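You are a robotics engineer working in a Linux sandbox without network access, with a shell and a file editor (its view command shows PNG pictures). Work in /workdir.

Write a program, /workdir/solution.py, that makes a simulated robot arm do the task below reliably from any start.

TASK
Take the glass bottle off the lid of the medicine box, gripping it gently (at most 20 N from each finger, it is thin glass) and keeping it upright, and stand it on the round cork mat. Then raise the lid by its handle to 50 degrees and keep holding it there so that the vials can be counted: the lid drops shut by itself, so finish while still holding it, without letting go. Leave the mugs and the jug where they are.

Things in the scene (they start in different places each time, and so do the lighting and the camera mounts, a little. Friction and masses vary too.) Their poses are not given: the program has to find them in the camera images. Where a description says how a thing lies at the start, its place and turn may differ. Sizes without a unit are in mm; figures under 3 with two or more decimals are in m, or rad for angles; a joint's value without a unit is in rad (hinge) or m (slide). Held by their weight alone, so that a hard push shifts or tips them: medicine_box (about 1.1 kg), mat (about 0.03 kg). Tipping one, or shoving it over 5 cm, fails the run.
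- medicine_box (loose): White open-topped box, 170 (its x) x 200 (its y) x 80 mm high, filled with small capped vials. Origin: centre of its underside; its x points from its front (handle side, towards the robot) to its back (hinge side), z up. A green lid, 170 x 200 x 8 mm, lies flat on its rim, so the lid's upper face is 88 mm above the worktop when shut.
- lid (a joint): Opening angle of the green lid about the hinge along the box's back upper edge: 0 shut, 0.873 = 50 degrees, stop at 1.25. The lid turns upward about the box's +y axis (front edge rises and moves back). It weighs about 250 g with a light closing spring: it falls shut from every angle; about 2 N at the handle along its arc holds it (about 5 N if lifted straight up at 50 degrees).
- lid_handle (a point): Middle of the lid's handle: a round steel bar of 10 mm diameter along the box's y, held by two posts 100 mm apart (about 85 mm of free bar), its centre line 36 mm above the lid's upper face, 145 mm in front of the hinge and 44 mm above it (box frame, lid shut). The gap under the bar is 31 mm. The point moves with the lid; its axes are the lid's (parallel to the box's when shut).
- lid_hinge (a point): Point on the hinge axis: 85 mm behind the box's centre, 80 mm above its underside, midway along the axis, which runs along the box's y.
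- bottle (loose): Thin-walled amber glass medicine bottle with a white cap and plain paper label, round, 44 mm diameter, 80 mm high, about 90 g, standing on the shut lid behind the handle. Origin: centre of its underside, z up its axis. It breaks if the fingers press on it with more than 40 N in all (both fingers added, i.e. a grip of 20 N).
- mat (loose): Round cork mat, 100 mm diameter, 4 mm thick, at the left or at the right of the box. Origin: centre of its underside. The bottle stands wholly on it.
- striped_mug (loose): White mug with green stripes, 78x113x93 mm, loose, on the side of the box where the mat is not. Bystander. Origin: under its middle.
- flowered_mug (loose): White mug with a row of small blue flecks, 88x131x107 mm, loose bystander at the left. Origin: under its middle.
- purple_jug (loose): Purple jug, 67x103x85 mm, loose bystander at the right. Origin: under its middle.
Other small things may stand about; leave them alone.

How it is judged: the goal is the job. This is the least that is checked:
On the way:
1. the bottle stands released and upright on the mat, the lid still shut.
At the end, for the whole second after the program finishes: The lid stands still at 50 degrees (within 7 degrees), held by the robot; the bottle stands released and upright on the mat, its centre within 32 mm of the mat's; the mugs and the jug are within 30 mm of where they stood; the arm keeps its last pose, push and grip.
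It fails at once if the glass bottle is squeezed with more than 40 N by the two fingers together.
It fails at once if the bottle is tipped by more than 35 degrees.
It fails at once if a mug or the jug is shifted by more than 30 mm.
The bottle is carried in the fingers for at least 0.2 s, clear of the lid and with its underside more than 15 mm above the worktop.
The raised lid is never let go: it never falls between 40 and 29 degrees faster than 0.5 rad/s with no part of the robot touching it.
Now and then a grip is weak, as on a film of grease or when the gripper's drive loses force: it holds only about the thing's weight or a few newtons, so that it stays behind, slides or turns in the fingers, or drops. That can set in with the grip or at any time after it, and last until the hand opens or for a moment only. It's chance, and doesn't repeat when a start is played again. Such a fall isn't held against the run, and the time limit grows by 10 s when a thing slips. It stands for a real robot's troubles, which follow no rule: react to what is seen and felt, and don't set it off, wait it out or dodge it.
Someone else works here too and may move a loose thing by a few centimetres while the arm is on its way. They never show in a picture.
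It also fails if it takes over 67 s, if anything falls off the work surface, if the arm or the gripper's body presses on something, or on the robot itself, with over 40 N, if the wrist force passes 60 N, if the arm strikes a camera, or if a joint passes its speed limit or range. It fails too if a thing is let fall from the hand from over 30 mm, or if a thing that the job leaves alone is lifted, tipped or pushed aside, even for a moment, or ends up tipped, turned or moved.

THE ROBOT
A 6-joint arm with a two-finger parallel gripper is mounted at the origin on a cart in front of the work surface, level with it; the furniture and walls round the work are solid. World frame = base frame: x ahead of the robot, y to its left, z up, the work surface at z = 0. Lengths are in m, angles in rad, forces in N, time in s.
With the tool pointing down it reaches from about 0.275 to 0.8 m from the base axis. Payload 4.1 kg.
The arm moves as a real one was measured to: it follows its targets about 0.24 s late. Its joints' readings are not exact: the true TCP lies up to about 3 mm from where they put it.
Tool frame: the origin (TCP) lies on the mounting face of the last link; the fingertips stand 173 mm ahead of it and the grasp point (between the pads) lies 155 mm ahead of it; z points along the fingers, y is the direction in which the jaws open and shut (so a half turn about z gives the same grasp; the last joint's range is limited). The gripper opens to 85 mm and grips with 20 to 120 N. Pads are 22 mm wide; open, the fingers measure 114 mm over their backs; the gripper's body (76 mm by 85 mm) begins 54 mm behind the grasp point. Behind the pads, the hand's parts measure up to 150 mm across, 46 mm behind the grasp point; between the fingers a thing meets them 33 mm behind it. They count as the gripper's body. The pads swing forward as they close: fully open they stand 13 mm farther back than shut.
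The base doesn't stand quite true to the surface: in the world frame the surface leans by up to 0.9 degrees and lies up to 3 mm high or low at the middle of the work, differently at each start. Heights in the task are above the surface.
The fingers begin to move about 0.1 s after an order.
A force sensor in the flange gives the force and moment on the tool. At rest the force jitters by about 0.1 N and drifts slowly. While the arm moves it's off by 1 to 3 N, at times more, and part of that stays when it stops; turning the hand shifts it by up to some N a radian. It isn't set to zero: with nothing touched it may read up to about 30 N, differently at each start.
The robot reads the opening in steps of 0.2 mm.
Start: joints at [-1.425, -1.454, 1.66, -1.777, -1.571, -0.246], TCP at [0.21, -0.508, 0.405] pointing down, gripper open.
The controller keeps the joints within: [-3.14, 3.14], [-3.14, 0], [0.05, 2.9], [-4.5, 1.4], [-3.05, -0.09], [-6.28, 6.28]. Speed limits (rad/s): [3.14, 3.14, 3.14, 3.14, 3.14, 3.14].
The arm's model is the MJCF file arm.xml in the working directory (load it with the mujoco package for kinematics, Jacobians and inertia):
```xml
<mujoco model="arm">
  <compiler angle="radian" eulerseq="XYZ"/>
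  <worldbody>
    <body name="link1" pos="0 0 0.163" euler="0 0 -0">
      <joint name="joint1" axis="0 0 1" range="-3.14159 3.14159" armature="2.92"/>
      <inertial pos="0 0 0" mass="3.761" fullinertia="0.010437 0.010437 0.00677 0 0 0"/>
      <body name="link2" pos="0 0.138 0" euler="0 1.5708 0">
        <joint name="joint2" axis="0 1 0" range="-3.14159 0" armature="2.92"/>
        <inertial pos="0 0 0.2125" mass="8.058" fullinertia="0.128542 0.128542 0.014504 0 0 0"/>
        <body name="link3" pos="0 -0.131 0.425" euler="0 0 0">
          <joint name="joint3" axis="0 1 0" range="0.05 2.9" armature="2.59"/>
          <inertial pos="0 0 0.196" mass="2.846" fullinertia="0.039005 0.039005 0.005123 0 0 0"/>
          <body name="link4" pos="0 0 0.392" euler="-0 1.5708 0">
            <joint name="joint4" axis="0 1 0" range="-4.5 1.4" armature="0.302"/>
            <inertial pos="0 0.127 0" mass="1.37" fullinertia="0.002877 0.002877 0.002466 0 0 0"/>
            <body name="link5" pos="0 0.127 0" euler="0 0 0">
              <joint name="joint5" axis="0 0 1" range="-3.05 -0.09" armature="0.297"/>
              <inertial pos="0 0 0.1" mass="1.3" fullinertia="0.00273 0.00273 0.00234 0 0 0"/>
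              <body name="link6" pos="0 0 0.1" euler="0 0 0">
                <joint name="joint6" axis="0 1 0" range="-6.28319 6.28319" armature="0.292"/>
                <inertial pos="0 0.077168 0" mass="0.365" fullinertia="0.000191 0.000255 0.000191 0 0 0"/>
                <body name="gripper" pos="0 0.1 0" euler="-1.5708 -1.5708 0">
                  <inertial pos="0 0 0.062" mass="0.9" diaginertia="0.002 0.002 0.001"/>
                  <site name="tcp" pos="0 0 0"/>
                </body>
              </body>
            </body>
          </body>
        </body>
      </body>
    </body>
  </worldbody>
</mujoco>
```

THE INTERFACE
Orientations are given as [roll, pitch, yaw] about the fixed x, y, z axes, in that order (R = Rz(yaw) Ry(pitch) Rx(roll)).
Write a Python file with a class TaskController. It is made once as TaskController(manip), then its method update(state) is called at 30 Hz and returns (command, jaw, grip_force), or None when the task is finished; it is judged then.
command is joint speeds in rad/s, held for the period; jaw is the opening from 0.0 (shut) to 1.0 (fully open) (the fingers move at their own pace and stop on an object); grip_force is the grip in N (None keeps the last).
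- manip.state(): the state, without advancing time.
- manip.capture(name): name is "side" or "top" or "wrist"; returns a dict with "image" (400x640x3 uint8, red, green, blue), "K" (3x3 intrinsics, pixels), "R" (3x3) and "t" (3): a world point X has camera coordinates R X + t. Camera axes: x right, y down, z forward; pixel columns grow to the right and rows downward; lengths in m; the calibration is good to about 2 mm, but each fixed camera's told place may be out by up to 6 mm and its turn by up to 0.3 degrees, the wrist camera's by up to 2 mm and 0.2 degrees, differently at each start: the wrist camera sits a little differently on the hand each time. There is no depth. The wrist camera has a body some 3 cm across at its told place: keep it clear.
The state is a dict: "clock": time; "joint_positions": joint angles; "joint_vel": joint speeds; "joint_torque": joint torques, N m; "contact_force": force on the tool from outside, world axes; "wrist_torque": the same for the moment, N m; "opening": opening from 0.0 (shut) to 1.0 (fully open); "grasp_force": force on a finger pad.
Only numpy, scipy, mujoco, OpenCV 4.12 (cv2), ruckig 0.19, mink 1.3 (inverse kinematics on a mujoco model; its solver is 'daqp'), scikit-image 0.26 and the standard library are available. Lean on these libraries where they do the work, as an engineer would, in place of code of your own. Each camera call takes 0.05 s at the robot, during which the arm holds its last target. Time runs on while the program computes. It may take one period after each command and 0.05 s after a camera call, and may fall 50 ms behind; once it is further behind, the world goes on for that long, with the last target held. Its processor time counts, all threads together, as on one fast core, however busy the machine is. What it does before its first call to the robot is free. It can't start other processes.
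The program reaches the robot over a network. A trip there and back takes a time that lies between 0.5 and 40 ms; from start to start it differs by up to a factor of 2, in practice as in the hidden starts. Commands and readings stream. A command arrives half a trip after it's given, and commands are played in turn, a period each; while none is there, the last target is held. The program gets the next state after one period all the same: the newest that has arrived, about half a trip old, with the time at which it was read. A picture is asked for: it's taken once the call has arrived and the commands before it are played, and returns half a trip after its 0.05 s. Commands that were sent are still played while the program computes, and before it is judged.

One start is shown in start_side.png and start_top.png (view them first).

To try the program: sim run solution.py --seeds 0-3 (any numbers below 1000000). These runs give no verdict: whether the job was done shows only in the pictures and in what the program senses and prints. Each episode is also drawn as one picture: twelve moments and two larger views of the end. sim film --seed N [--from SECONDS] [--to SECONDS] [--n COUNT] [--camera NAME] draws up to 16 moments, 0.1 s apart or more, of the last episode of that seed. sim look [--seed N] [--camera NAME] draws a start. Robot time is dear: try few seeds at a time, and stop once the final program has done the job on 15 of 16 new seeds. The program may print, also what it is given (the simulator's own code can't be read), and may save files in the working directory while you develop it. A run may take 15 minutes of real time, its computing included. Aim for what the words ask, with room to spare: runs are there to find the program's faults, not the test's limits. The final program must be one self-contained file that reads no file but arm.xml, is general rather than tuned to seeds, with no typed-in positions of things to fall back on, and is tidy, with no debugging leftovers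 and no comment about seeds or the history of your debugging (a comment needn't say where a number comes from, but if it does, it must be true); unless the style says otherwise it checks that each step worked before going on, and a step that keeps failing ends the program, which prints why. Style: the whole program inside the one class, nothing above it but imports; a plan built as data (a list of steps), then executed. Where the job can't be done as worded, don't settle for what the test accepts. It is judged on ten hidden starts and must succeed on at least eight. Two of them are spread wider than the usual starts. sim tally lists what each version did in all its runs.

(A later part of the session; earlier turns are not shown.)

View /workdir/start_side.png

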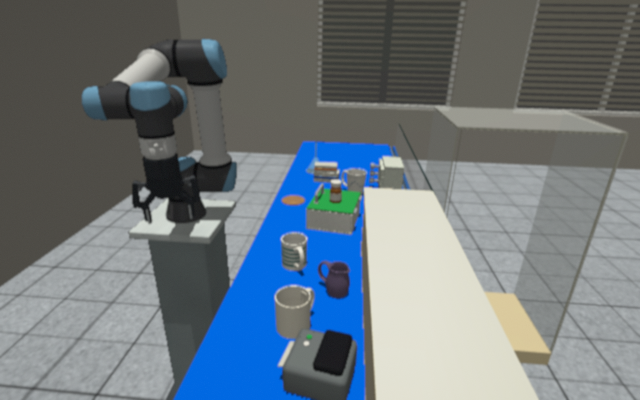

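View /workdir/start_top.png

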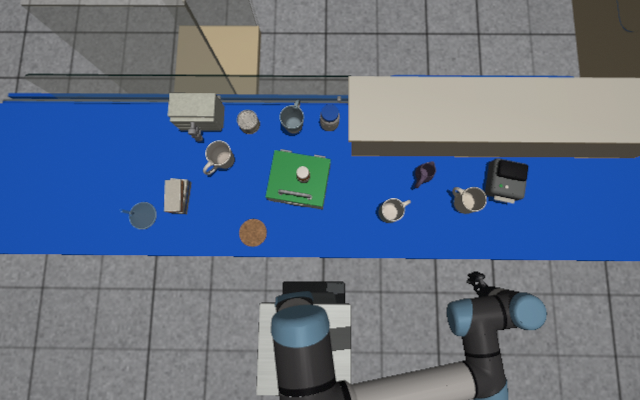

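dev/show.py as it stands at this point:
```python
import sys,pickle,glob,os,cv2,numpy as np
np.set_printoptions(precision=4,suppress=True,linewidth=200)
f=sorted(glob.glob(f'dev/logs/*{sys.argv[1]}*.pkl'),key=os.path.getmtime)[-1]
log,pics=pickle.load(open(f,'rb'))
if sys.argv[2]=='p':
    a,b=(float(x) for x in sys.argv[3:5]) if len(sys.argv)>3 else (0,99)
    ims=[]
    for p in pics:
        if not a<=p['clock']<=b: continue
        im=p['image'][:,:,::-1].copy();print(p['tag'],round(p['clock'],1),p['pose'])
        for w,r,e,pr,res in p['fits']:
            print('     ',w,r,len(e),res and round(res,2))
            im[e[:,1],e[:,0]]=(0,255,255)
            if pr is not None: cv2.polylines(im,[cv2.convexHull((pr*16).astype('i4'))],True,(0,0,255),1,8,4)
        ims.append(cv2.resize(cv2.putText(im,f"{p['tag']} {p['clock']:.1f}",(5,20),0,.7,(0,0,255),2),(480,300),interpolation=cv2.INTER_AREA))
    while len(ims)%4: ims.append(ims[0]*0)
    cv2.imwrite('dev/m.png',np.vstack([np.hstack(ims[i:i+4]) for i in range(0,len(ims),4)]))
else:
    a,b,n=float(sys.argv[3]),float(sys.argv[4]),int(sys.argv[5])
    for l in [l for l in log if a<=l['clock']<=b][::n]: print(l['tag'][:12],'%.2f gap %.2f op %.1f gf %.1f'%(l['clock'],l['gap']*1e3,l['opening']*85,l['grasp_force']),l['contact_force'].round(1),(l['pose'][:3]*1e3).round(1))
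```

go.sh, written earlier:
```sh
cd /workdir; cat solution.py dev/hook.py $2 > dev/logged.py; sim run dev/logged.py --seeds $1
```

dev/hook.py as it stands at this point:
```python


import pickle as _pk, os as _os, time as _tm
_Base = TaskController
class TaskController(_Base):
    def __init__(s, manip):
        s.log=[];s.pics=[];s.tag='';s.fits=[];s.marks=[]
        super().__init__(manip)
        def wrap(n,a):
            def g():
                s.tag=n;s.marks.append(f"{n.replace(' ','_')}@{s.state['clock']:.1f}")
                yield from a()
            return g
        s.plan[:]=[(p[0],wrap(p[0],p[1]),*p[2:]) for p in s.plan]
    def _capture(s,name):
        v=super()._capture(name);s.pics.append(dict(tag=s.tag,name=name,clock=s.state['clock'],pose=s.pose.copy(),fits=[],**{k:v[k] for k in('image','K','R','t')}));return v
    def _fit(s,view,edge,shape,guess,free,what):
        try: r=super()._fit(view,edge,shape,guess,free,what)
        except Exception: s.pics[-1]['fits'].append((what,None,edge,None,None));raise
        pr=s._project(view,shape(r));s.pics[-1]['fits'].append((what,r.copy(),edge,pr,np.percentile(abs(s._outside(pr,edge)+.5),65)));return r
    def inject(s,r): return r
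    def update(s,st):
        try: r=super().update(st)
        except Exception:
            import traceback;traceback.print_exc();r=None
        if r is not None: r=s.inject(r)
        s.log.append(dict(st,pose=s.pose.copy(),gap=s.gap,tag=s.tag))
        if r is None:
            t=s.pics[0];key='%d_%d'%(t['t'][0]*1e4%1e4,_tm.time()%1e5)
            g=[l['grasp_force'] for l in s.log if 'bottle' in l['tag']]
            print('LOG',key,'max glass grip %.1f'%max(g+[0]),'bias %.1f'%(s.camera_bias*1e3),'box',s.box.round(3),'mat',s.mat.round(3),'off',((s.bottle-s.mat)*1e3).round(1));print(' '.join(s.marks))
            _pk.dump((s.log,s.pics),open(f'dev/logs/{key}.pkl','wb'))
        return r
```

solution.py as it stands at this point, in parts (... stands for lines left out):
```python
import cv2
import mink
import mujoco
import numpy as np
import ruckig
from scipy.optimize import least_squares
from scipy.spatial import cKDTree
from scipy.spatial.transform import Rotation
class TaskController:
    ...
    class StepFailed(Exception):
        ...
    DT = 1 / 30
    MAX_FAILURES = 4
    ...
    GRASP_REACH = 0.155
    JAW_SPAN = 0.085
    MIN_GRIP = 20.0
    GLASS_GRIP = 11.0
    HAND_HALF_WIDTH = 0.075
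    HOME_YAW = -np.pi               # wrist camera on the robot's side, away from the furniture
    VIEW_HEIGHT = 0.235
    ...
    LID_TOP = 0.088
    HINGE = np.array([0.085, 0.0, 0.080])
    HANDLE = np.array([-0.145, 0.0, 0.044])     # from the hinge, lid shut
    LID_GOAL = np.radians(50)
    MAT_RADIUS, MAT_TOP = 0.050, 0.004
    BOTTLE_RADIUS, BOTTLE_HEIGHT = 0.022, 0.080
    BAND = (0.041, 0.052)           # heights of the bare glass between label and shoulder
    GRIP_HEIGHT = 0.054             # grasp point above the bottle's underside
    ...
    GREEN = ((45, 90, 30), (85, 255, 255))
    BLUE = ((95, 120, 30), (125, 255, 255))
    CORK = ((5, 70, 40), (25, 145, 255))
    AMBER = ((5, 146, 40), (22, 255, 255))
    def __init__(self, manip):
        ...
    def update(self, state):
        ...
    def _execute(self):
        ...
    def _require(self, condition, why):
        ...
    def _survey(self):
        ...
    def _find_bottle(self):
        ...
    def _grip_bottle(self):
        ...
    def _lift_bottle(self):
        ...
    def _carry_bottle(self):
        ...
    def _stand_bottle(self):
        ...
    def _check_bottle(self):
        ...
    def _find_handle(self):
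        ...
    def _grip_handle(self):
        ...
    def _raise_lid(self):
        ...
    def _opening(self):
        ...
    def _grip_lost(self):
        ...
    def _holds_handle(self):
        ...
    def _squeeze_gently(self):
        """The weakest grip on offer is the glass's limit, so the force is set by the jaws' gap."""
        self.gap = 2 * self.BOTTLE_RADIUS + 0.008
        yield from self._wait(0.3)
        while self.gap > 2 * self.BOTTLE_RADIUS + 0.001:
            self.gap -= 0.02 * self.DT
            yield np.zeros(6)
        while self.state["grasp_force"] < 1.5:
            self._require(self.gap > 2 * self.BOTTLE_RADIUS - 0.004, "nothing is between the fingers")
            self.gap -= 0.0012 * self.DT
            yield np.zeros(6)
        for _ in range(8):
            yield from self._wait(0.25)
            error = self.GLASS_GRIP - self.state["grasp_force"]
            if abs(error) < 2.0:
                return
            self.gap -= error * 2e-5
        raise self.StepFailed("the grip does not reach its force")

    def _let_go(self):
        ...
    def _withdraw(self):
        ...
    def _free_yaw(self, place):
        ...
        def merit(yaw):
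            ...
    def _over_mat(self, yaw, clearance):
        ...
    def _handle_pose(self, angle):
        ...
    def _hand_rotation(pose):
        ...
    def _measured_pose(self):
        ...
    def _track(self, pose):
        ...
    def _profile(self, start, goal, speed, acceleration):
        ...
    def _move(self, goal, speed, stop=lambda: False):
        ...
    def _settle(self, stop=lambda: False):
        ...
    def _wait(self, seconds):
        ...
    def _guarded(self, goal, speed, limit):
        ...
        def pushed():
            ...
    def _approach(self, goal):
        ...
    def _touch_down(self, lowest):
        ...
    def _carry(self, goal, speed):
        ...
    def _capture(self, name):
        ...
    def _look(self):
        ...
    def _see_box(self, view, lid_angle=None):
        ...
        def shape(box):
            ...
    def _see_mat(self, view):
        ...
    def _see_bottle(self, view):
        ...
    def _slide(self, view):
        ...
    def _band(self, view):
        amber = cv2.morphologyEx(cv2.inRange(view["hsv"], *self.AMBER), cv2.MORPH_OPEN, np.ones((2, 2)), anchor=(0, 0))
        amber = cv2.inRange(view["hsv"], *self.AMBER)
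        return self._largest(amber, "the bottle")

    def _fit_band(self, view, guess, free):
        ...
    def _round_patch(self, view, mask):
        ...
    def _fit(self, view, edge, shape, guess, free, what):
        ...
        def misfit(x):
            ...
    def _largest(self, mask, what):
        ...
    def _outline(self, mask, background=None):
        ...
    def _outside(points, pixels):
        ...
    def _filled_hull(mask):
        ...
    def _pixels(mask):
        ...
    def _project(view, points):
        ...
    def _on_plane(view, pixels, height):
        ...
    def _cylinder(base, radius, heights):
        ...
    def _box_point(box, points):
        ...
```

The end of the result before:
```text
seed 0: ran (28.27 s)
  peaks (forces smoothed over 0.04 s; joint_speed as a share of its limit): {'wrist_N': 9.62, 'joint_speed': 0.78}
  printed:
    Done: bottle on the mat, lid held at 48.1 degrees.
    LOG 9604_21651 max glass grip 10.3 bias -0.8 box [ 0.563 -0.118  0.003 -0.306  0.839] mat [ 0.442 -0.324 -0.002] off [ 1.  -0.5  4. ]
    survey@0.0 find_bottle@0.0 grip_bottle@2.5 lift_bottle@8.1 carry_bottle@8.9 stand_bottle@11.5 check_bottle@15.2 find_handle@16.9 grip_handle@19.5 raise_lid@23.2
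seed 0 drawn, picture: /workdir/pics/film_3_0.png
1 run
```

```bash
cd /workdir; python dev/show.py 9604 p; python dev/show.py 9604 l 6 9 2;  python dev/show.py 9604 l 14.2 15.4 1; python dev/show.py 9604 l 21.5 30 4
```

View /workdir/dev/m.png

View /workdir/pics/film_3_0.png

```text
survey 0.0 [ 0.21   -0.5083  0.2497 -1.179  -0.    ]
find bottle 2.5 [ 0.5917 -0.1309  0.235  -3.1416  0.    ]
      the bottle [ 0.6152 -0.1154  0.0805] 96 0.39
      the lid [ 0.5644 -0.1217  0.0005 -0.3037  0.    ] 754 0.32
      the bottle [ 0.6128 -0.1153  0.0885] 96 0.56
grip bottle 3.5 [ 0.6128 -0.1153  0.1935 -3.1416 -0.    ]
      the bottle [ 0.6135 -0.1161  0.085 ] 107 0.33
      the lid [ 0.5644 -0.1219  0.001  -0.3037  0.    ] 744 0.34
      the bottle [ 0.6125 -0.1159  0.089 ] 107 0.48
grip bottle 5.0 [ 0.6125 -0.1159  0.143  -3.1416  0.    ]
      the bottle [ 0.6132 -0.1159  0.0864] 144 0.38
      the lid [ 0.5644 -0.1219  0.0015 -0.3034  0.    ] 787 0.39
      the bottle [ 0.6121 -0.1157  0.0895] 144 0.7
grip bottle 8.1 [ 0.6125 -0.1159  0.143  -3.1416  0.    ]
      the bottle [ 0.6123 -0.1166  0.0895] 153 0.46
lift bottle 8.9 [ 0.6125 -0.1159  0.155  -3.1416  0.    ]
      the bottle [ 0.6122 -0.1158  0.1008] 152 0.43
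carry bottle 11.5 [ 0.4383 -0.3224  0.201  -3.1416  0.    ]
      the mat [ 0.4421 -0.3245 -0.0037] 214 0.3
      the bottle [ 0.4383 -0.3221  0.1471] 152 0.44
stand bottle 13.5 [ 0.4424 -0.3245  0.0641 -3.1416  0.    ]
      the mat [ 0.4415 -0.324  -0.0002] 303 0.37
      the bottle [ 0.4421 -0.3245  0.0105] 155 0.43
check bottle 16.9 [ 0.4421 -0.3243  0.1323 -3.1416  0.    ]
      the mat [ 0.4417 -0.3242 -0.0017] 273 0.37
      the bottle [ 0.4435 -0.3249 -0.0015] 101 0.37
      the bottle [ 0.4426 -0.3247  0.0023] 101 0.45
find handle 19.5 [ 0.5072 -0.104   0.2005 -1.8742 -0.    ]
      the lid [ 0.5632 -0.1175  0.0021 -0.3051  0.    ] 770 0.26
grip handle 20.9 [ 0.506  -0.0994  0.1561 -1.8759  0.    ]
      the lid [ 0.563  -0.1175  0.0027 -0.3039  0.    ] 924 0.37
grip handle 22.0 [ 0.5058 -0.0996  0.1267 -1.8747 -0.    ]
      the lid [ 0.5631 -0.1177  0.003  -0.3056  0.    ] 792 0.22
raise lid 26.6 [ 0.5874 -0.1254  0.2224 -1.8764  0.    ]
      the lid [ 0.5705 -0.1186  0.0069 -0.3065  0.8394] 662 0.34
grip bottle 6.02 gap 44.31 op 44.5 gf 0.1 [ 11.2   2.2 -21.5] [ 612.5 -115.9  143. ]
grip bottle 6.08 gap 44.23 op 44.4 gf 0.1 [ 11.4   2.2 -21.6] [ 612.5 -115.9  143. ]
grip bottle 6.15 gap 44.15 op 44.4 gf 0.1 [ 11.5   2.  -21.6] [ 612.5 -115.9  143. ]
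grip bottle 6.22 gap 44.07 op 44.2 gf 0.1 [ 11.2   2.1 -21.5] [ 612.5 -115.9  143. ]
grip bottle 6.28 gap 43.99 op 44.2 gf 0.1 [ 11.1   2.1 -21.7] [ 612.5 -115.9  143. ]
grip bottle 6.35 gap 43.91 op 44.0 gf 0.1 [ 11.4   2.2 -21.4] [ 612.5 -115.9  143. ]
grip bottle 6.42 gap 43.83 op 44.0 gf 0.1 [ 11.4   2.2 -21.7] [ 612.5 -115.9  143. ]
grip bottle 6.48 gap 43.75 op 43.9 gf 0.1 [ 11.3   2.2 -21.5] [ 612.5 -115.9  143. ]
grip bottle 6.55 gap 43.67 op 43.9 gf 0.1 [ 11.4   2.  -21.5] [ 612.5 -115.9  143. ]
grip bottle 6.62 gap 43.59 op 43.7 gf 0.1 [ 11.4   2.3 -21.5] [ 612.5 -115.9  143. ]
grip bottle 6.68 gap 43.51 op 43.7 gf 0.1 [ 11.6   2.  -21.6] [ 612.5 -115.9  143. ]
grip bottle 6.75 gap 43.43 op 43.5 gf 0.1 [ 11.6   2.3 -21.3] [ 612.5 -115.9  143. ]
grip bottle 6.82 gap 43.35 op 43.5 gf 0.1 [ 11.5   2.2 -21.7] [ 612.5 -115.9  143. ]
grip bottle 6.88 gap 43.27 op 43.4 gf 0.1 [ 11.2   2.2 -21.6] [ 612.5 -115.9  143. ]
grip bottle 6.95 gap 43.19 op 43.4 gf 0.4 [ 11.2   2.2 -21.2] [ 612.5 -115.9  143. ]
grip bottle 7.02 gap 43.11 op 43.2 gf 1.5 [ 11.1   2.2 -21.4] [ 612.5 -115.9  143. ]
grip bottle 7.08 gap 43.11 op 43.2 gf 2.8 [ 11.4   2.1 -21.4] [ 612.5 -115.9  143. ]
grip bottle 7.15 gap 43.11 op 43.2 gf 4.2 [ 11.    2.1 -21.3] [ 612.5 -115.9  143. ]
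grip bottle 7.22 gap 43.11 op 43.2 gf 4.2 [ 11.    2.1 -21.2] [ 612.5 -115.9  143. ]
grip bottle 7.28 gap 43.11 op 43.2 gf 4.2 [ 11.3   2.3 -21. ] [ 612.5 -115.9  143. ]
grip bottle 7.35 gap 42.97 op 43.2 gf 4.2 [ 11.3   2.5 -20.9] [ 612.5 -115.9  143. ]
grip bottle 7.42 gap 42.97 op 43.2 gf 4.2 [ 11.    2.2 -21.3] [ 612.5 -115.9  143. ]
grip bottle 7.48 gap 42.97 op 43.1 gf 6.7 [ 11.3   2.2 -21.1] [ 612.5 -115.9  143. ]
grip bottle 7.55 gap 42.97 op 43.1 gf 6.7 [ 11.1   2.1 -20.8] [ 612.5 -115.9  143. ]
grip bottle 7.62 gap 42.89 op 43.1 gf 6.7 [ 11.1   2.2 -20.9] [ 612.5 -115.9  143. ]
grip bottle 7.68 gap 42.89 op 43.1 gf 6.7 [ 11.1   2.1 -21. ] [ 612.5 -115.9  143. ]
grip bottle 7.75 gap 42.89 op 43.1 gf 8.3 [ 11.1   2.2 -21.1] [ 612.5 -115.9  143. ]
grip bottle 7.82 gap 42.89 op 43.1 gf 8.3 [ 11.2   2.3 -20.9] [ 612.5 -115.9  143. ]
grip bottle 7.88 gap 42.83 op 43.1 gf 8.3 [ 11.1   1.8 -20.9] [ 612.5 -115.9  143. ]
grip bottle 7.95 gap 42.83 op 43.1 gf 8.3 [ 11.3   2.2 -21. ] [ 612.5 -115.9  143. ]
grip bottle 8.02 gap 42.83 op 43.1 gf 9.3 [ 11.2   2.  -20.7] [ 612.5 -115.9  143. ]
grip bottle 8.08 gap 42.83 op 43.1 gf 9.3 [ 11.4   2.1 -20.9] [ 612.5 -115.9  143. ]
lift bottle 8.20 gap 42.83 op 43.1 gf 9.3 [ 11.3   2.1 -21. ] [ 612.5 -115.9  143.3]
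lift bottle 8.27 gap 42.83 op 43.1 gf 9.3 [ 11.2   2.4 -21. ] [ 612.5 -115.9  145.4]
lift bottle 8.33 gap 42.83 op 43.1 gf 9.3 [ 11.6   1.4 -22.7] [ 612.5 -115.9  149.2]
lift bottle 8.40 gap 42.83 op 43.1 gf 9.3 [ 11.2   1.8 -22.8] [ 612.5 -115.9  152.9]
lift bottle 8.47 gap 42.83 op 43.1 gf 9.3 [ 11.1   1.8 -23.2] [ 612.5 -115.9  154.7]
lift bottle 8.53 gap 42.83 op 43.1 gf 9.3 [ 11.5   2.6 -23.5] [ 612.5 -115.9  155. ]
lift bottle 8.60 gap 42.83 op 43.1 gf 9.3 [ 11.6   1.4 -23.3] [ 612.5 -115.9  155. ]
lift bottle 8.67 gap 42.83 op 43.1 gf 9.3 [ 11.2   1.5 -23.4] [ 612.5 -115.9  155. ]
lift bottle 8.73 gap 42.83 op 43.1 gf 9.3 [ 12.    2.1 -22.7] [ 612.5 -115.9  155. ]
lift bottle 8.80 gap 42.83 op 43.1 gf 9.3 [ 11.7   2.  -23.2] [ 612.5 -115.9  155. ]
lift bottle 8.87 gap 42.83 op 43.1 gf 9.3 [ 11.3   2.1 -23.3] [ 612.5 -115.9  155. ]
carry bottle 8.93 gap 42.83 op 43.1 gf 9.3 [ 11.    2.  -23.1] [ 612.5 -115.9  155. ]
stand bottle 14.20 gap 42.83 op 43.1 gf 9.3 [ 11.4   2.2 -22.6] [ 442.2 -324.4   59.7]
stand bottle 14.23 gap 42.83 op 43.1 gf 9.3 [ 11.1   2.  -22.5] [ 442.2 -324.4   59.5]
stand bottle 14.27 gap 42.83 op 43.1 gf 9.3 [ 10.9   1.7 -22.5] [ 442.2 -324.4   59.2]
stand bottle 14.30 gap 42.83 op 43.1 gf 9.3 [ 11.3   2.2 -22.5] [ 442.2 -324.3   59. ]
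stand bottle 14.33 gap 42.83 op 43.1 gf 9.3 [ 11.3   2.  -22.5] [ 442.2 -324.3   58.8]
stand bottle 14.37 gap 42.83 op 43.1 gf 9.3 [ 11.1   2.  -22.6] [ 442.2 -324.3   58.5]
stand bottle 14.40 gap 42.83 op 43.1 gf 9.3 [ 11.6   1.5 -22.7] [ 442.2 -324.3   58.3]
stand bottle 14.43 gap 42.83 op 43.1 gf 9.3 [ 11.4   1.6 -23.1] [ 442.2 -324.3   58.1]
stand bottle 14.47 gap 42.83 op 43.1 gf 9.3 [ 11.5   1.7 -22.4] [ 442.2 -324.3   57.8]
stand bottle 14.50 gap 42.83 op 43.1 gf 9.3 [ 11.5   2.2 -22.4] [ 442.2 -324.3   57.6]
stand bottle 14.53 gap 42.83 op 43.1 gf 9.3 [ 11.6   2.  -22.3] [ 442.2 -324.3   57.4]
stand bottle 14.57 gap 42.83 op 43.1 gf 9.3 [ 11.3   1.6 -22.4] [ 442.1 -324.3   57.1]
stand bottle 14.60 gap 42.83 op 43.1 gf 9.3 [ 11.4   2.1 -22.6] [ 442.1 -324.3   56.9]
stand bottle 14.63 gap 42.83 op 43.1 gf 9.3 [ 11.4   1.5 -22.9] [ 442.1 -324.3   56.7]
stand bottle 14.67 gap 42.83 op 43.1 gf 9.3 [ 11.4   1.8 -22.7] [ 442.1 -324.3   56.4]
stand bottle 14.70 gap 42.83 op 43.1 gf 9.3 [ 11.5   1.9 -22.8] [ 442.1 -324.3   56.2]
stand bottle 14.73 gap 42.83 op 43.1 gf 9.3 [ 11.4   1.9 -22.7] [ 442.1 -324.2   56. ]
stand bottle 14.77 gap 42.83 op 43.1 gf 9.3 [ 11.6   2.2 -22.5] [ 442.1 -324.2   55.7]
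stand bottle 14.80 gap 42.83 op 43.1 gf 9.6 [ 12.1   2.2 -19.6] [ 442.1 -324.2   56.5]
stand bottle 14.83 gap 42.83 op 43.1 gf 9.9 [ 11.4   3.8 -16. ] [ 442.1 -324.3   57.3]
stand bottle 14.87 gap 42.83 op 43.1 gf 10.3 [ 10.3   5.1 -12.3] [ 442.1 -324.3   57.3]
stand bottle 14.90 gap 42.83 op 43.1 gf 10.3 [  9.8   5.4 -11.1] [ 442.1 -324.3   57.3]
stand bottle 14.93 gap 42.83 op 43.1 gf 10.1 [ 10.5   4.4 -13.4] [ 442.1 -324.3   57.3]
stand bottle 14.97 gap 42.83 op 43.1 gf 10.0 [ 10.7   3.9 -14.9] [ 442.1 -324.3   57.3]
stand bottle 15.00 gap 42.83 op 43.1 gf 9.9 [ 11.    3.4 -16.8] [ 442.1 -324.3   57.3]
stand bottle 15.03 gap 42.83 op 43.1 gf 9.7 [ 11.5   2.8 -18. ] [ 442.1 -324.3   57.3]
stand bottle 15.07 gap 42.83 op 43.1 gf 9.7 [ 11.6   2.7 -19. ] [ 442.1 -324.3   57.3]
stand bottle 15.10 gap 42.83 op 43.1 gf 9.6 [ 11.9   2.6 -19.4] [ 442.1 -324.3   57.3]
stand bottle 15.13 gap 42.83 op 43.1 gf 9.6 [ 11.6   2.3 -19.9] [ 442.1 -324.3   57.3]
check bottle 15.17 gap 85.00 op 43.1 gf 9.5 [ 11.5   2.2 -20.3] [ 442.1 -324.3   57.3]
check bottle 15.20 gap 85.00 op 43.1 gf 9.5 [ 11.5   1.8 -20.5] [ 442.1 -324.3   57.3]
check bottle 15.23 gap 85.00 op 43.1 gf 9.5 [ 11.8   1.6 -20.8] [ 442.1 -324.3   57.3]
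check bottle 15.27 gap 85.00 op 43.1 gf 9.5 [ 11.8   1.8 -20.8] [ 442.1 -324.3   57.3]
check bottle 15.30 gap 85.00 op 46.5 gf 0.0 [ 11.4   1.8 -21.6] [ 442.1 -324.3   57.3]
check bottle 15.33 gap 85.00 op 51.2 gf 0.0 [ 11.5   1.9 -21.6] [ 442.1 -324.3   57.3]
check bottle 15.37 gap 85.00 op 56.2 gf 0.0 [ 11.3   1.9 -21.7] [ 442.1 -324.3   57.3]
check bottle 15.40 gap 85.00 op 61.0 gf 0.0 [ 11.4   1.8 -21.7] [ 442.1 -324.3   57.3]
grip handle 21.52 gap 45.00 op 45.0 gf 0.0 [ 10.2  11.2 -21.7] [505.8 -99.6 126.9]
grip handle 21.66 gap 45.00 op 45.0 gf 0.0 [ 10.7  11.4 -22.4] [505.8 -99.6 126.7]
grip handle 21.79 gap 45.00 op 45.0 gf 0.0 [ 11.1  11.3 -21.5] [505.8 -99.6 126.7]
grip handle 21.93 gap 45.00 op 45.0 gf 0.0 [ 11.   10.8 -21.1] [505.8 -99.6 126.7]
grip handle 22.11 gap 16.00 op 45.0 gf 0.0 [ 10.9  10.6 -21.5] [505.8 -99.6 126.7]
grip handle 22.24 gap 16.00 op 36.7 gf 0.0 [ 10.8  10.8 -21.7] [505.8 -99.6 126.7]
grip handle 22.38 gap 16.00 op 17.1 gf 0.0 [ 11.   10.8 -21.6] [505.8 -99.6 126.7]
grip handle 22.51 gap 14.00 op 16.0 gf 0.0 [ 10.8  10.9 -21.5] [505.8 -99.6 126.7]
grip handle 22.64 gap 10.00 op 14.1 gf 0.0 [ 10.8  10.7 -21.5] [505.8 -99.6 126.7]
grip handle 22.77 gap 6.00 op 10.1 gf 1.2 [  8.5  11.4 -20.9] [505.8 -99.6 126.7]
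grip handle 22.91 gap 2.00 op 9.1 gf 20.3 [  8.9  11.7 -20.7] [505.8 -99.6 126.7]
grip handle 23.04 gap 0.00 op 9.1 gf 20.3 [  9.3  11.6 -20.6] [505.8 -99.6 126.7]
grip handle 23.18 gap 0.00 op 9.1 gf 20.3 [  9.   11.5 -20.5] [505.8 -99.6 126.7]
raise lid 23.31 gap 0.00 op 9.1 gf 20.3 [  9.   11.7 -20.8] [506.  -99.7 127.4]
raise lid 23.44 gap 0.00 op 9.1 gf 20.3 [  8.8  11.8 -21.6] [506.6 -99.9 129.5]
raise lid 23.57 gap 0.00 op 9.1 gf 20.1 [  9.5  11.3 -23.5] [ 508.  -100.3  133.6]
raise lid 23.71 gap 0.00 op 9.1 gf 20.1 [  8.2  11.1 -23.7] [ 510.1 -101.   139.6]
raise lid 23.84 gap 0.00 op 9.1 gf 20.1 [  9.5  11.3 -24.5] [ 512.8 -101.8  146.1]
raise lid 23.98 gap 0.00 op 9.1 gf 20.0 [  9.2  10.3 -25.1] [ 515.7 -102.7  152.5]
raise lid 24.11 gap 0.00 op 9.1 gf 19.9 [  9.1  11.8 -24.2] [ 519.  -103.8  158.7]
raise lid 24.24 gap 0.00 op 9.1 gf 19.8 [ 10.2  10.9 -24.5] [ 522.5 -104.9  164.7]
raise lid 24.38 gap 0.00 op 9.1 gf 19.7 [  8.7  11.2 -24.6] [ 526.2 -106.1  170.6]
raise lid 24.51 gap 0.00 op 9.1 gf 19.7 [  8.3  10.3 -24.1] [ 530.3 -107.3  176.2]
raise lid 24.64 gap 0.00 op 9.1 gf 19.6 [  8.9  11.3 -24.9] [ 534.5 -108.7  181.7]
raise lid 24.77 gap 0.00 op 9.1 gf 19.5 [  8.3  10.7 -24.7] [ 539.  -110.1  187. ]
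raise lid 24.91 gap 0.00 op 9.1 gf 19.5 [  7.6  11.7 -24.4] [ 543.8 -111.6  192. ]
raise lid 25.04 gap 0.00 op 9.0 gf 19.5 [  9.3  10.4 -25.6] [ 548.7 -113.2  196.8]
raise lid 25.18 gap 0.00 op 9.0 gf 19.5 [  8.1  10.3 -24.8] [ 553.9 -114.8  201.3]
raise lid 25.31 gap 0.00 op 9.0 gf 19.5 [  8.3  11.  -24.1] [ 559.3 -116.5  205.6]
raise lid 25.44 gap 0.00 op 9.0 gf 19.5 [  9.3  11.  -25.6] [ 564.8 -118.2  209.6]
raise lid 25.57 gap 0.00 op 9.0 gf 19.5 [  9.4  10.5 -25.5] [ 570.5 -120.   213.4]
raise lid 25.71 gap 0.00 op 9.0 gf 19.7 [  7.4  11.4 -23.2] [ 576.4 -121.9  216.8]
raise lid 25.84 gap 0.00 op 9.0 gf 19.6 [  8.2  11.  -24.2] [ 581.7 -123.6  219.7]
raise lid 25.98 gap 0.00 op 9.0 gf 19.5 [  7.6  11.4 -24. ] [ 585.4 -124.7  221.4]
raise lid 26.11 gap 0.00 op 9.0 gf 19.5 [  9.5  10.5 -24.8] [ 587.2 -125.3  222.2]
raise lid 26.24 gap 0.00 op 9.0 gf 19.5 [  8.9  10.8 -25.5] [ 587.4 -125.4  222.4]
raise lid 26.38 gap 0.00 op 9.0 gf 19.5 [  9.6  10.4 -25.6] [ 587.4 -125.4  222.4]
raise lid 26.51 gap 0.00 op 9.0 gf 19.5 [  8.6  10.9 -24.9] [ 587.4 -125.4  222.4]
raise lid 26.70 gap 0.00 op 9.0 gf 19.5 [  8.5  10.9 -25.1] [ 587.4 -125.4  222.4]
raise lid 26.83 gap 0.00 op 9.0 gf 19.5 [  8.4  10.8 -24.9] [ 587.4 -125.4  222.4]
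raise lid 26.97 gap 0.00 op 9.0 gf 19.5 [  8.3  10.8 -25.1] [ 587.4 -125.4  222.4]
```

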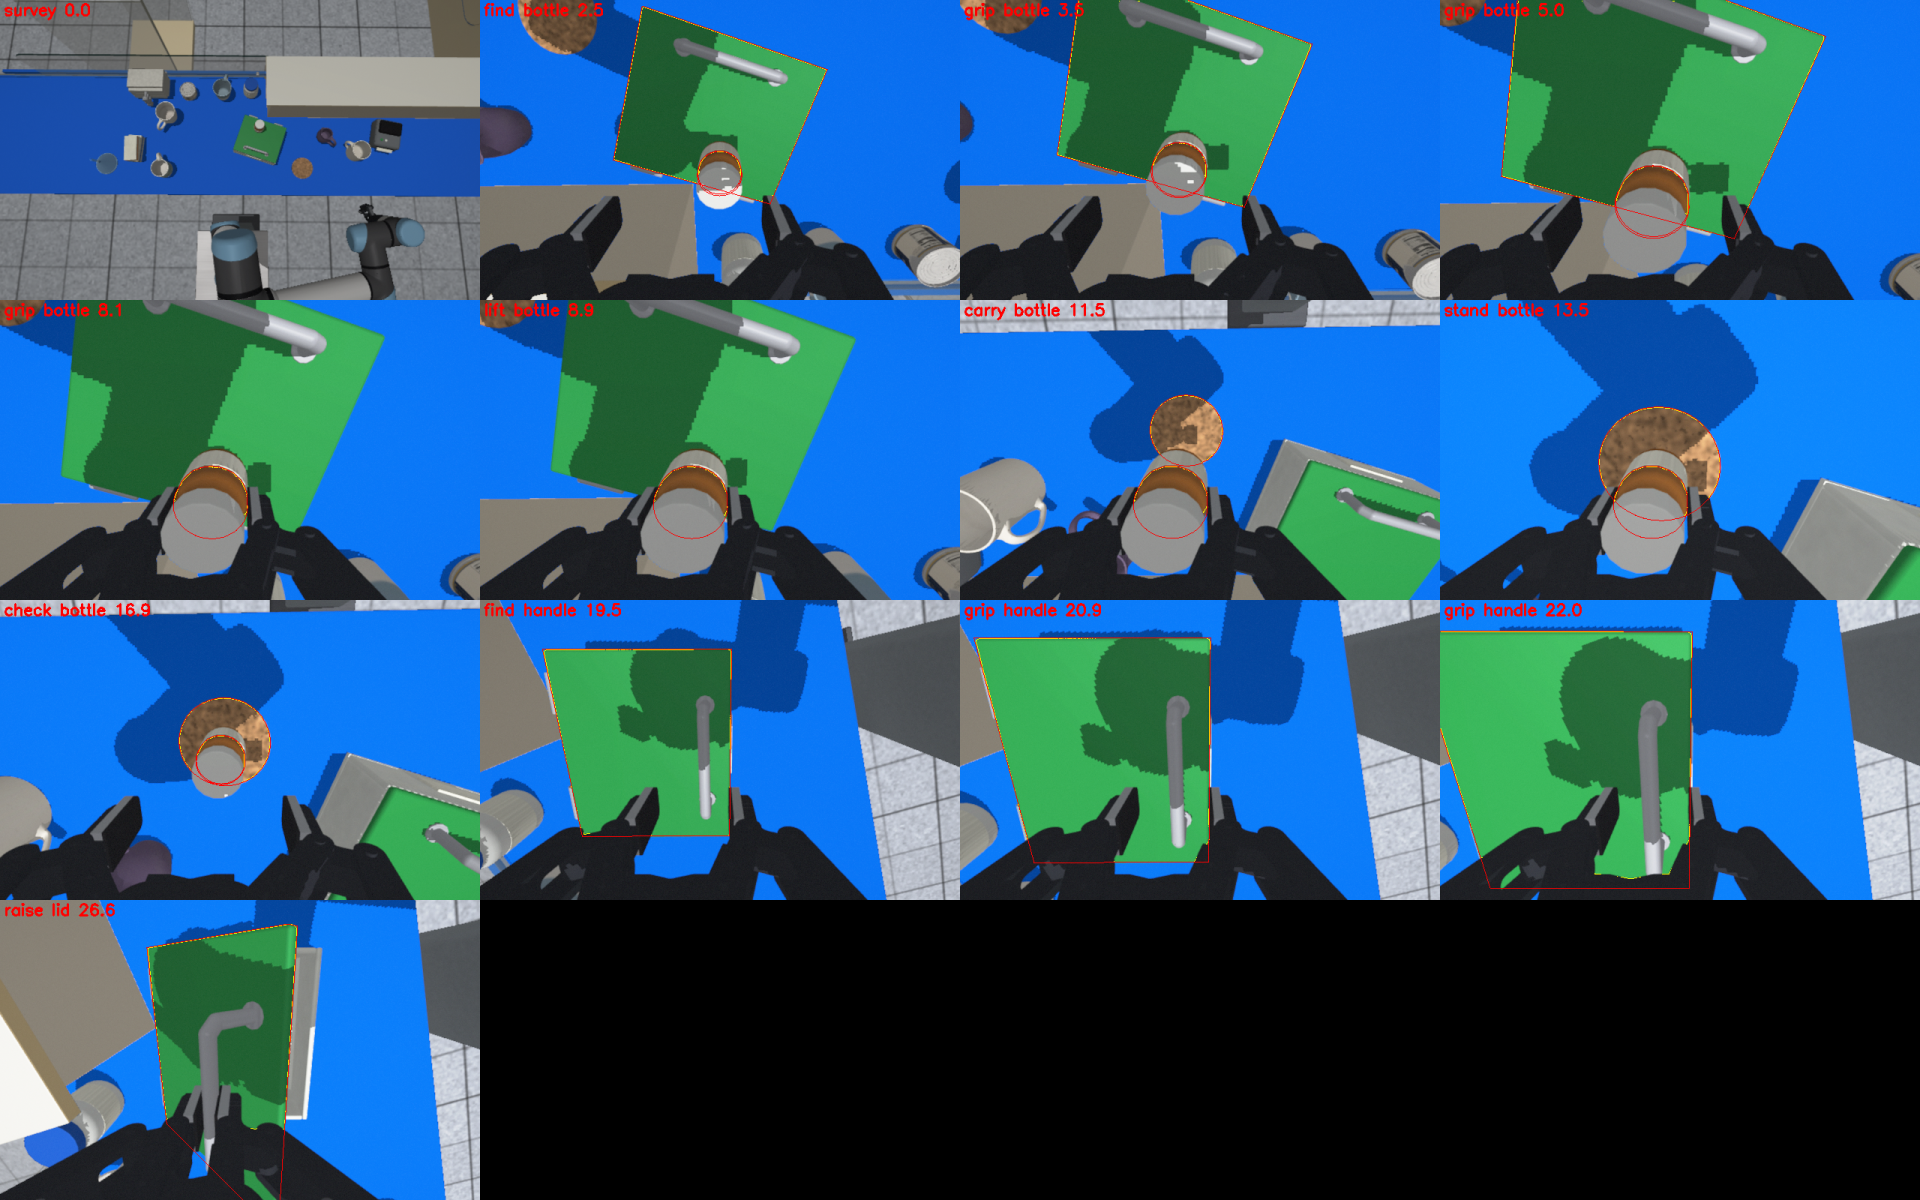

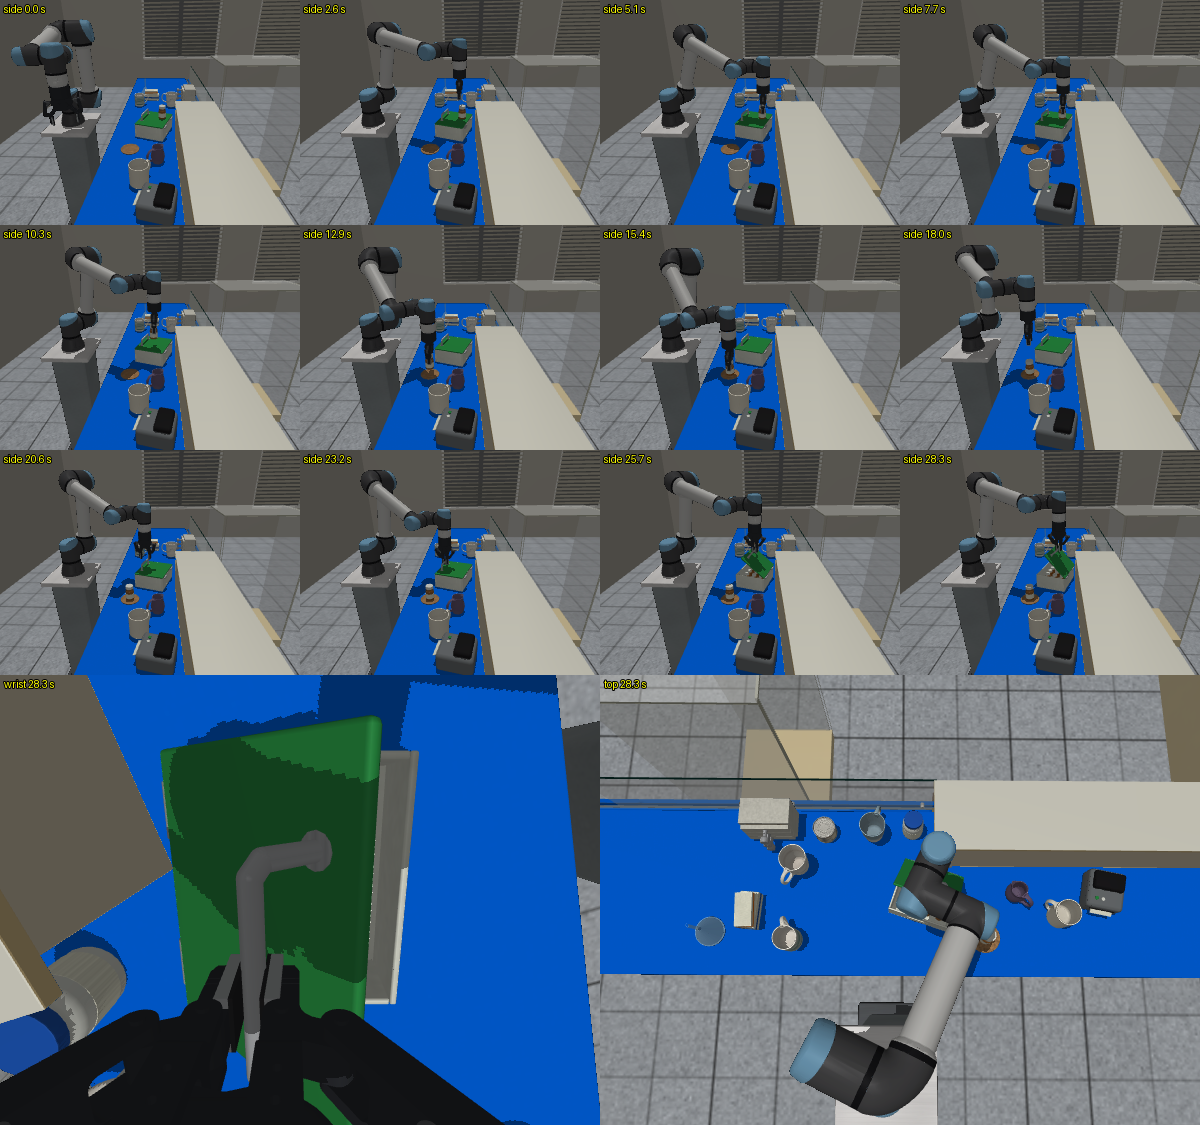

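```bash
cd /workdir; python - <<'E'
s=open('solution.py').read()
s=s.replace("error * 2e-5","error * 4e-5")
s=s.replace('''        amber = cv2.morphologyEx(cv2.inRange(view["hsv"], *self.AMBER), cv2.MORPH_OPEN, np.ones((2, 2)), anchor=(0, 0))
''','')
open('solution.py','w').write(s)
h=open('dev/hook.py').read()
h=h.replace('''            t=s.pics[0];''','''            try:
                s.tag='end';v=s._capture('side');v2=s._capture('top')
                g=cv2.inRange(v['hsv'],*s.GREEN);e=s._outline(s._largest(g,'lid'))
                c=np.mgrid[-0.17:0:2j,-0.1:0.1:2j,0:0.008:2j].reshape(3,-1).T
                f=least_squares(lambda x:s._outside(s._project(v,s._box_point(np.r_[s.box[0]+x[0],s.box[1],s.box[2]+x[1],s.box[3]],s.HINGE+Rotation.from_euler('y',x[2]).apply(c))),e)+x[3],[0,0,.87,.5],loss='cauchy',x_scale=[.01,.01,.1,1])
                print('side check: lid %.1f deg, dx %.0f dz %.0f'%(np.degrees(f.x[2]),f.x[0]*1e3,f.x[1]*1e3))
            except Exception as x: print('side check failed',x)
            t=s.pics[0];''')
open('dev/hook.py','w').write(h)
E
sh dev/go.sh 1-6
```

```text
seed 1: ran (7.37 s)
  peaks (forces smoothed over 0.04 s; joint_speed as a share of its limit): {'wrist_N': 1.01, 'joint_speed': 0.62}
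  printed:
    4.3 s: 'grip bottle' failed: the bottle does not look as expected
    5.8 s: 'find bottle' failed: the bottle does not look as expected
    5.8 s: 'find bottle' failed: the bottle does not look as expected
    5.8 s: 'find bottle' failed: the bottle does not look as expected
    5.8 s: 'find bottle' failed: the bottle does not look as expected
    Giving up: 'find bottle' keeps failing.
    side check: lid 0.5 deg, dx 1 dz -2
    LOG 9546_21688 max glass grip 0.0 bias 0.0 box [ 0.502  0.173 -0.002  0.572  0.   ] mat [ 0.366 -0.266  0.   ] off [198.  432.3  86.7]
    survey@0.0 find_bottle@0.0 grip_bottle@3.2 find_bottle@4.3 find_bottle@5.8 find_bottle@5.8 find_bottle@5.8
seed 2: ran (29.89 s)
  peaks (forces smoothed over 0.04 s; joint_speed as a share of its limit): {'wrist_N': 7.55, 'joint_speed': 0.68}; upsets: ['mat was moved 19 mm at 10.9 s']
  printed:
    Done: bottle on the mat, lid held at 48.1 degrees.
    side check: lid 46.8 deg, dx 9 dz 2
    LOG 9662_21715 max glass grip 9.8 bias -1.1 box [0.492 0.067 0.    0.048 0.839] mat [0.552 0.328 0.001] off [ 0.5 -1.5  4. ]
    survey@0.0 find_bottle@0.0 grip_bottle@2.9 lift_bottle@8.0 carry_bottle@8.8 stand_bottle@11.8 check_bottle@16.0 find_handle@17.6 grip_handle@21.0 raise_lid@24.7
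seed 3: ran (30.4 s)
  peaks (forces smoothed over 0.04 s; joint_speed as a share of its limit): {'wrist_N': 7.63, 'joint_speed': 0.71}; upsets: ['mat was moved 25 mm at 1.1 s']
  printed:
    Done: bottle on the mat, lid held at 48.8 degrees.
    side check: lid 47.4 deg, dx -4 dz 15
    LOG 9564_21716 max glass grip 10.4 bias -1.3 box [ 0.61   0.019  0.001 -0.064  0.852] mat [ 0.532 -0.24  -0.005] off [ 0.4 -0.7  4. ]
    survey@0.0 find_bottle@0.0 grip_bottle@2.7 lift_bottle@7.9 carry_bottle@8.7 stand_bottle@11.5 check_bottle@15.9 find_handle@17.6 grip_handle@20.4 raise_lid@24.1
seed 4: ran (15.15 s)
  peaks (forces smoothed over 0.04 s; joint_speed as a share of its limit): {'wrist_N': 1.56, 'joint_speed': 0.8}
  printed:
    11.5 s: 'carry bottle' failed: the bottle does not look as expected
    13.5 s: 'find bottle' failed: the bottle is not in view
    13.5 s: 'find bottle' failed: the bottle is not in view
    13.5 s: 'find bottle' failed: the bottle is not in view
    13.5 s: 'find bottle' failed: the bottle is not in view
    Giving up: 'find bottle' keeps failing.
    side check: lid 1.5 deg, dx -6 dz 0
    LOG 9577_21702 max glass grip 9.1 bias -1.4 box [ 0.574 -0.066 -0.    -0.376  0.   ] mat [ 0.529  0.294 -0.005] off [ -9.9  -3.7 150.3]
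    survey@0.0 find_bottle@0.0 grip_bottle@2.5 lift_bottle@7.4 carry_bottle@8.3 find_bottle@11.5 find_bottle@13.5 find_bottle@13.5 find_bottle@13.5
seed 5: ran (20.58 s)
  peaks (forces smoothed over 0.04 s; joint_speed as a share of its limit): {'wrist_N': 12.19, 'joint_speed': 0.72}
  printed:
    17.1 s: 'check bottle' failed: the bottle does not look as expected
    19.0 s: 'find bottle' failed: the bottle does not look as expected
    19.0 s: 'find bottle' failed: the bottle does not look as expected
    19.0 s: 'find bottle' failed: the bottle does not look as expected
    19.0 s: 'find bottle' failed: the bottle does not look as expected
    Giving up: 'find bottle' keeps failing.
    side check: lid 0.4 deg, dx -8 dz 5
    LOG 9570_21720 max glass grip 11.8 bias -1.1 box [ 0.529 -0.001 -0.003  0.034  0.   ] mat [ 0.392  0.237 -0.001] off [-0.  0.  5.]
    survey@0.0 find_bottle@0.0 grip_bottle@2.7 lift_bottle@8.1 carry_bottle@8.9 stand_bottle@11.5 check_bottle@15.4 find_bottle@17.1 find_bottle@19.0 find_bottle@19.0 find_bottle@19.0
seed 6: ran (29.48 s)
  peaks (forces smoothed over 0.04 s; joint_speed as a share of its limit): {'wrist_N': 10.39, 'joint_speed': 0.73}
  printed:
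    Done: bottle on the mat, lid held at 49.4 degrees.
    side check: lid 49.9 deg, dx 11 dz -2
    LOG 9277_21747 max glass grip 11.4 bias -0.7 box [ 0.569  0.001  0.003 -0.184  0.862] mat [ 0.466 -0.228  0.002] off [ 1.3 -0.3  4. ]
    survey@0.0 find_bottle@0.0 grip_bottle@2.7 lift_bottle@8.1 carry_bottle@8.9 stand_bottle@11.4 check_bottle@15.1 find_handle@16.8 grip_handle@19.5 raise_lid@23.3
seed 1 drawn, picture: /workdir/pics/film_9_1.png
seed 2 drawn, picture: /workdir/pics/film_9_2.png
seed 3 drawn, picture: /workdir/pics/film_9_3.png
seed 4 drawn, picture: /workdir/pics/film_9_4.png
seed 5 drawn, picture: /workdir/pics/film_9_5.png
seed 6 drawn, picture: /workdir/pics/film_9_6.png
6 run
```

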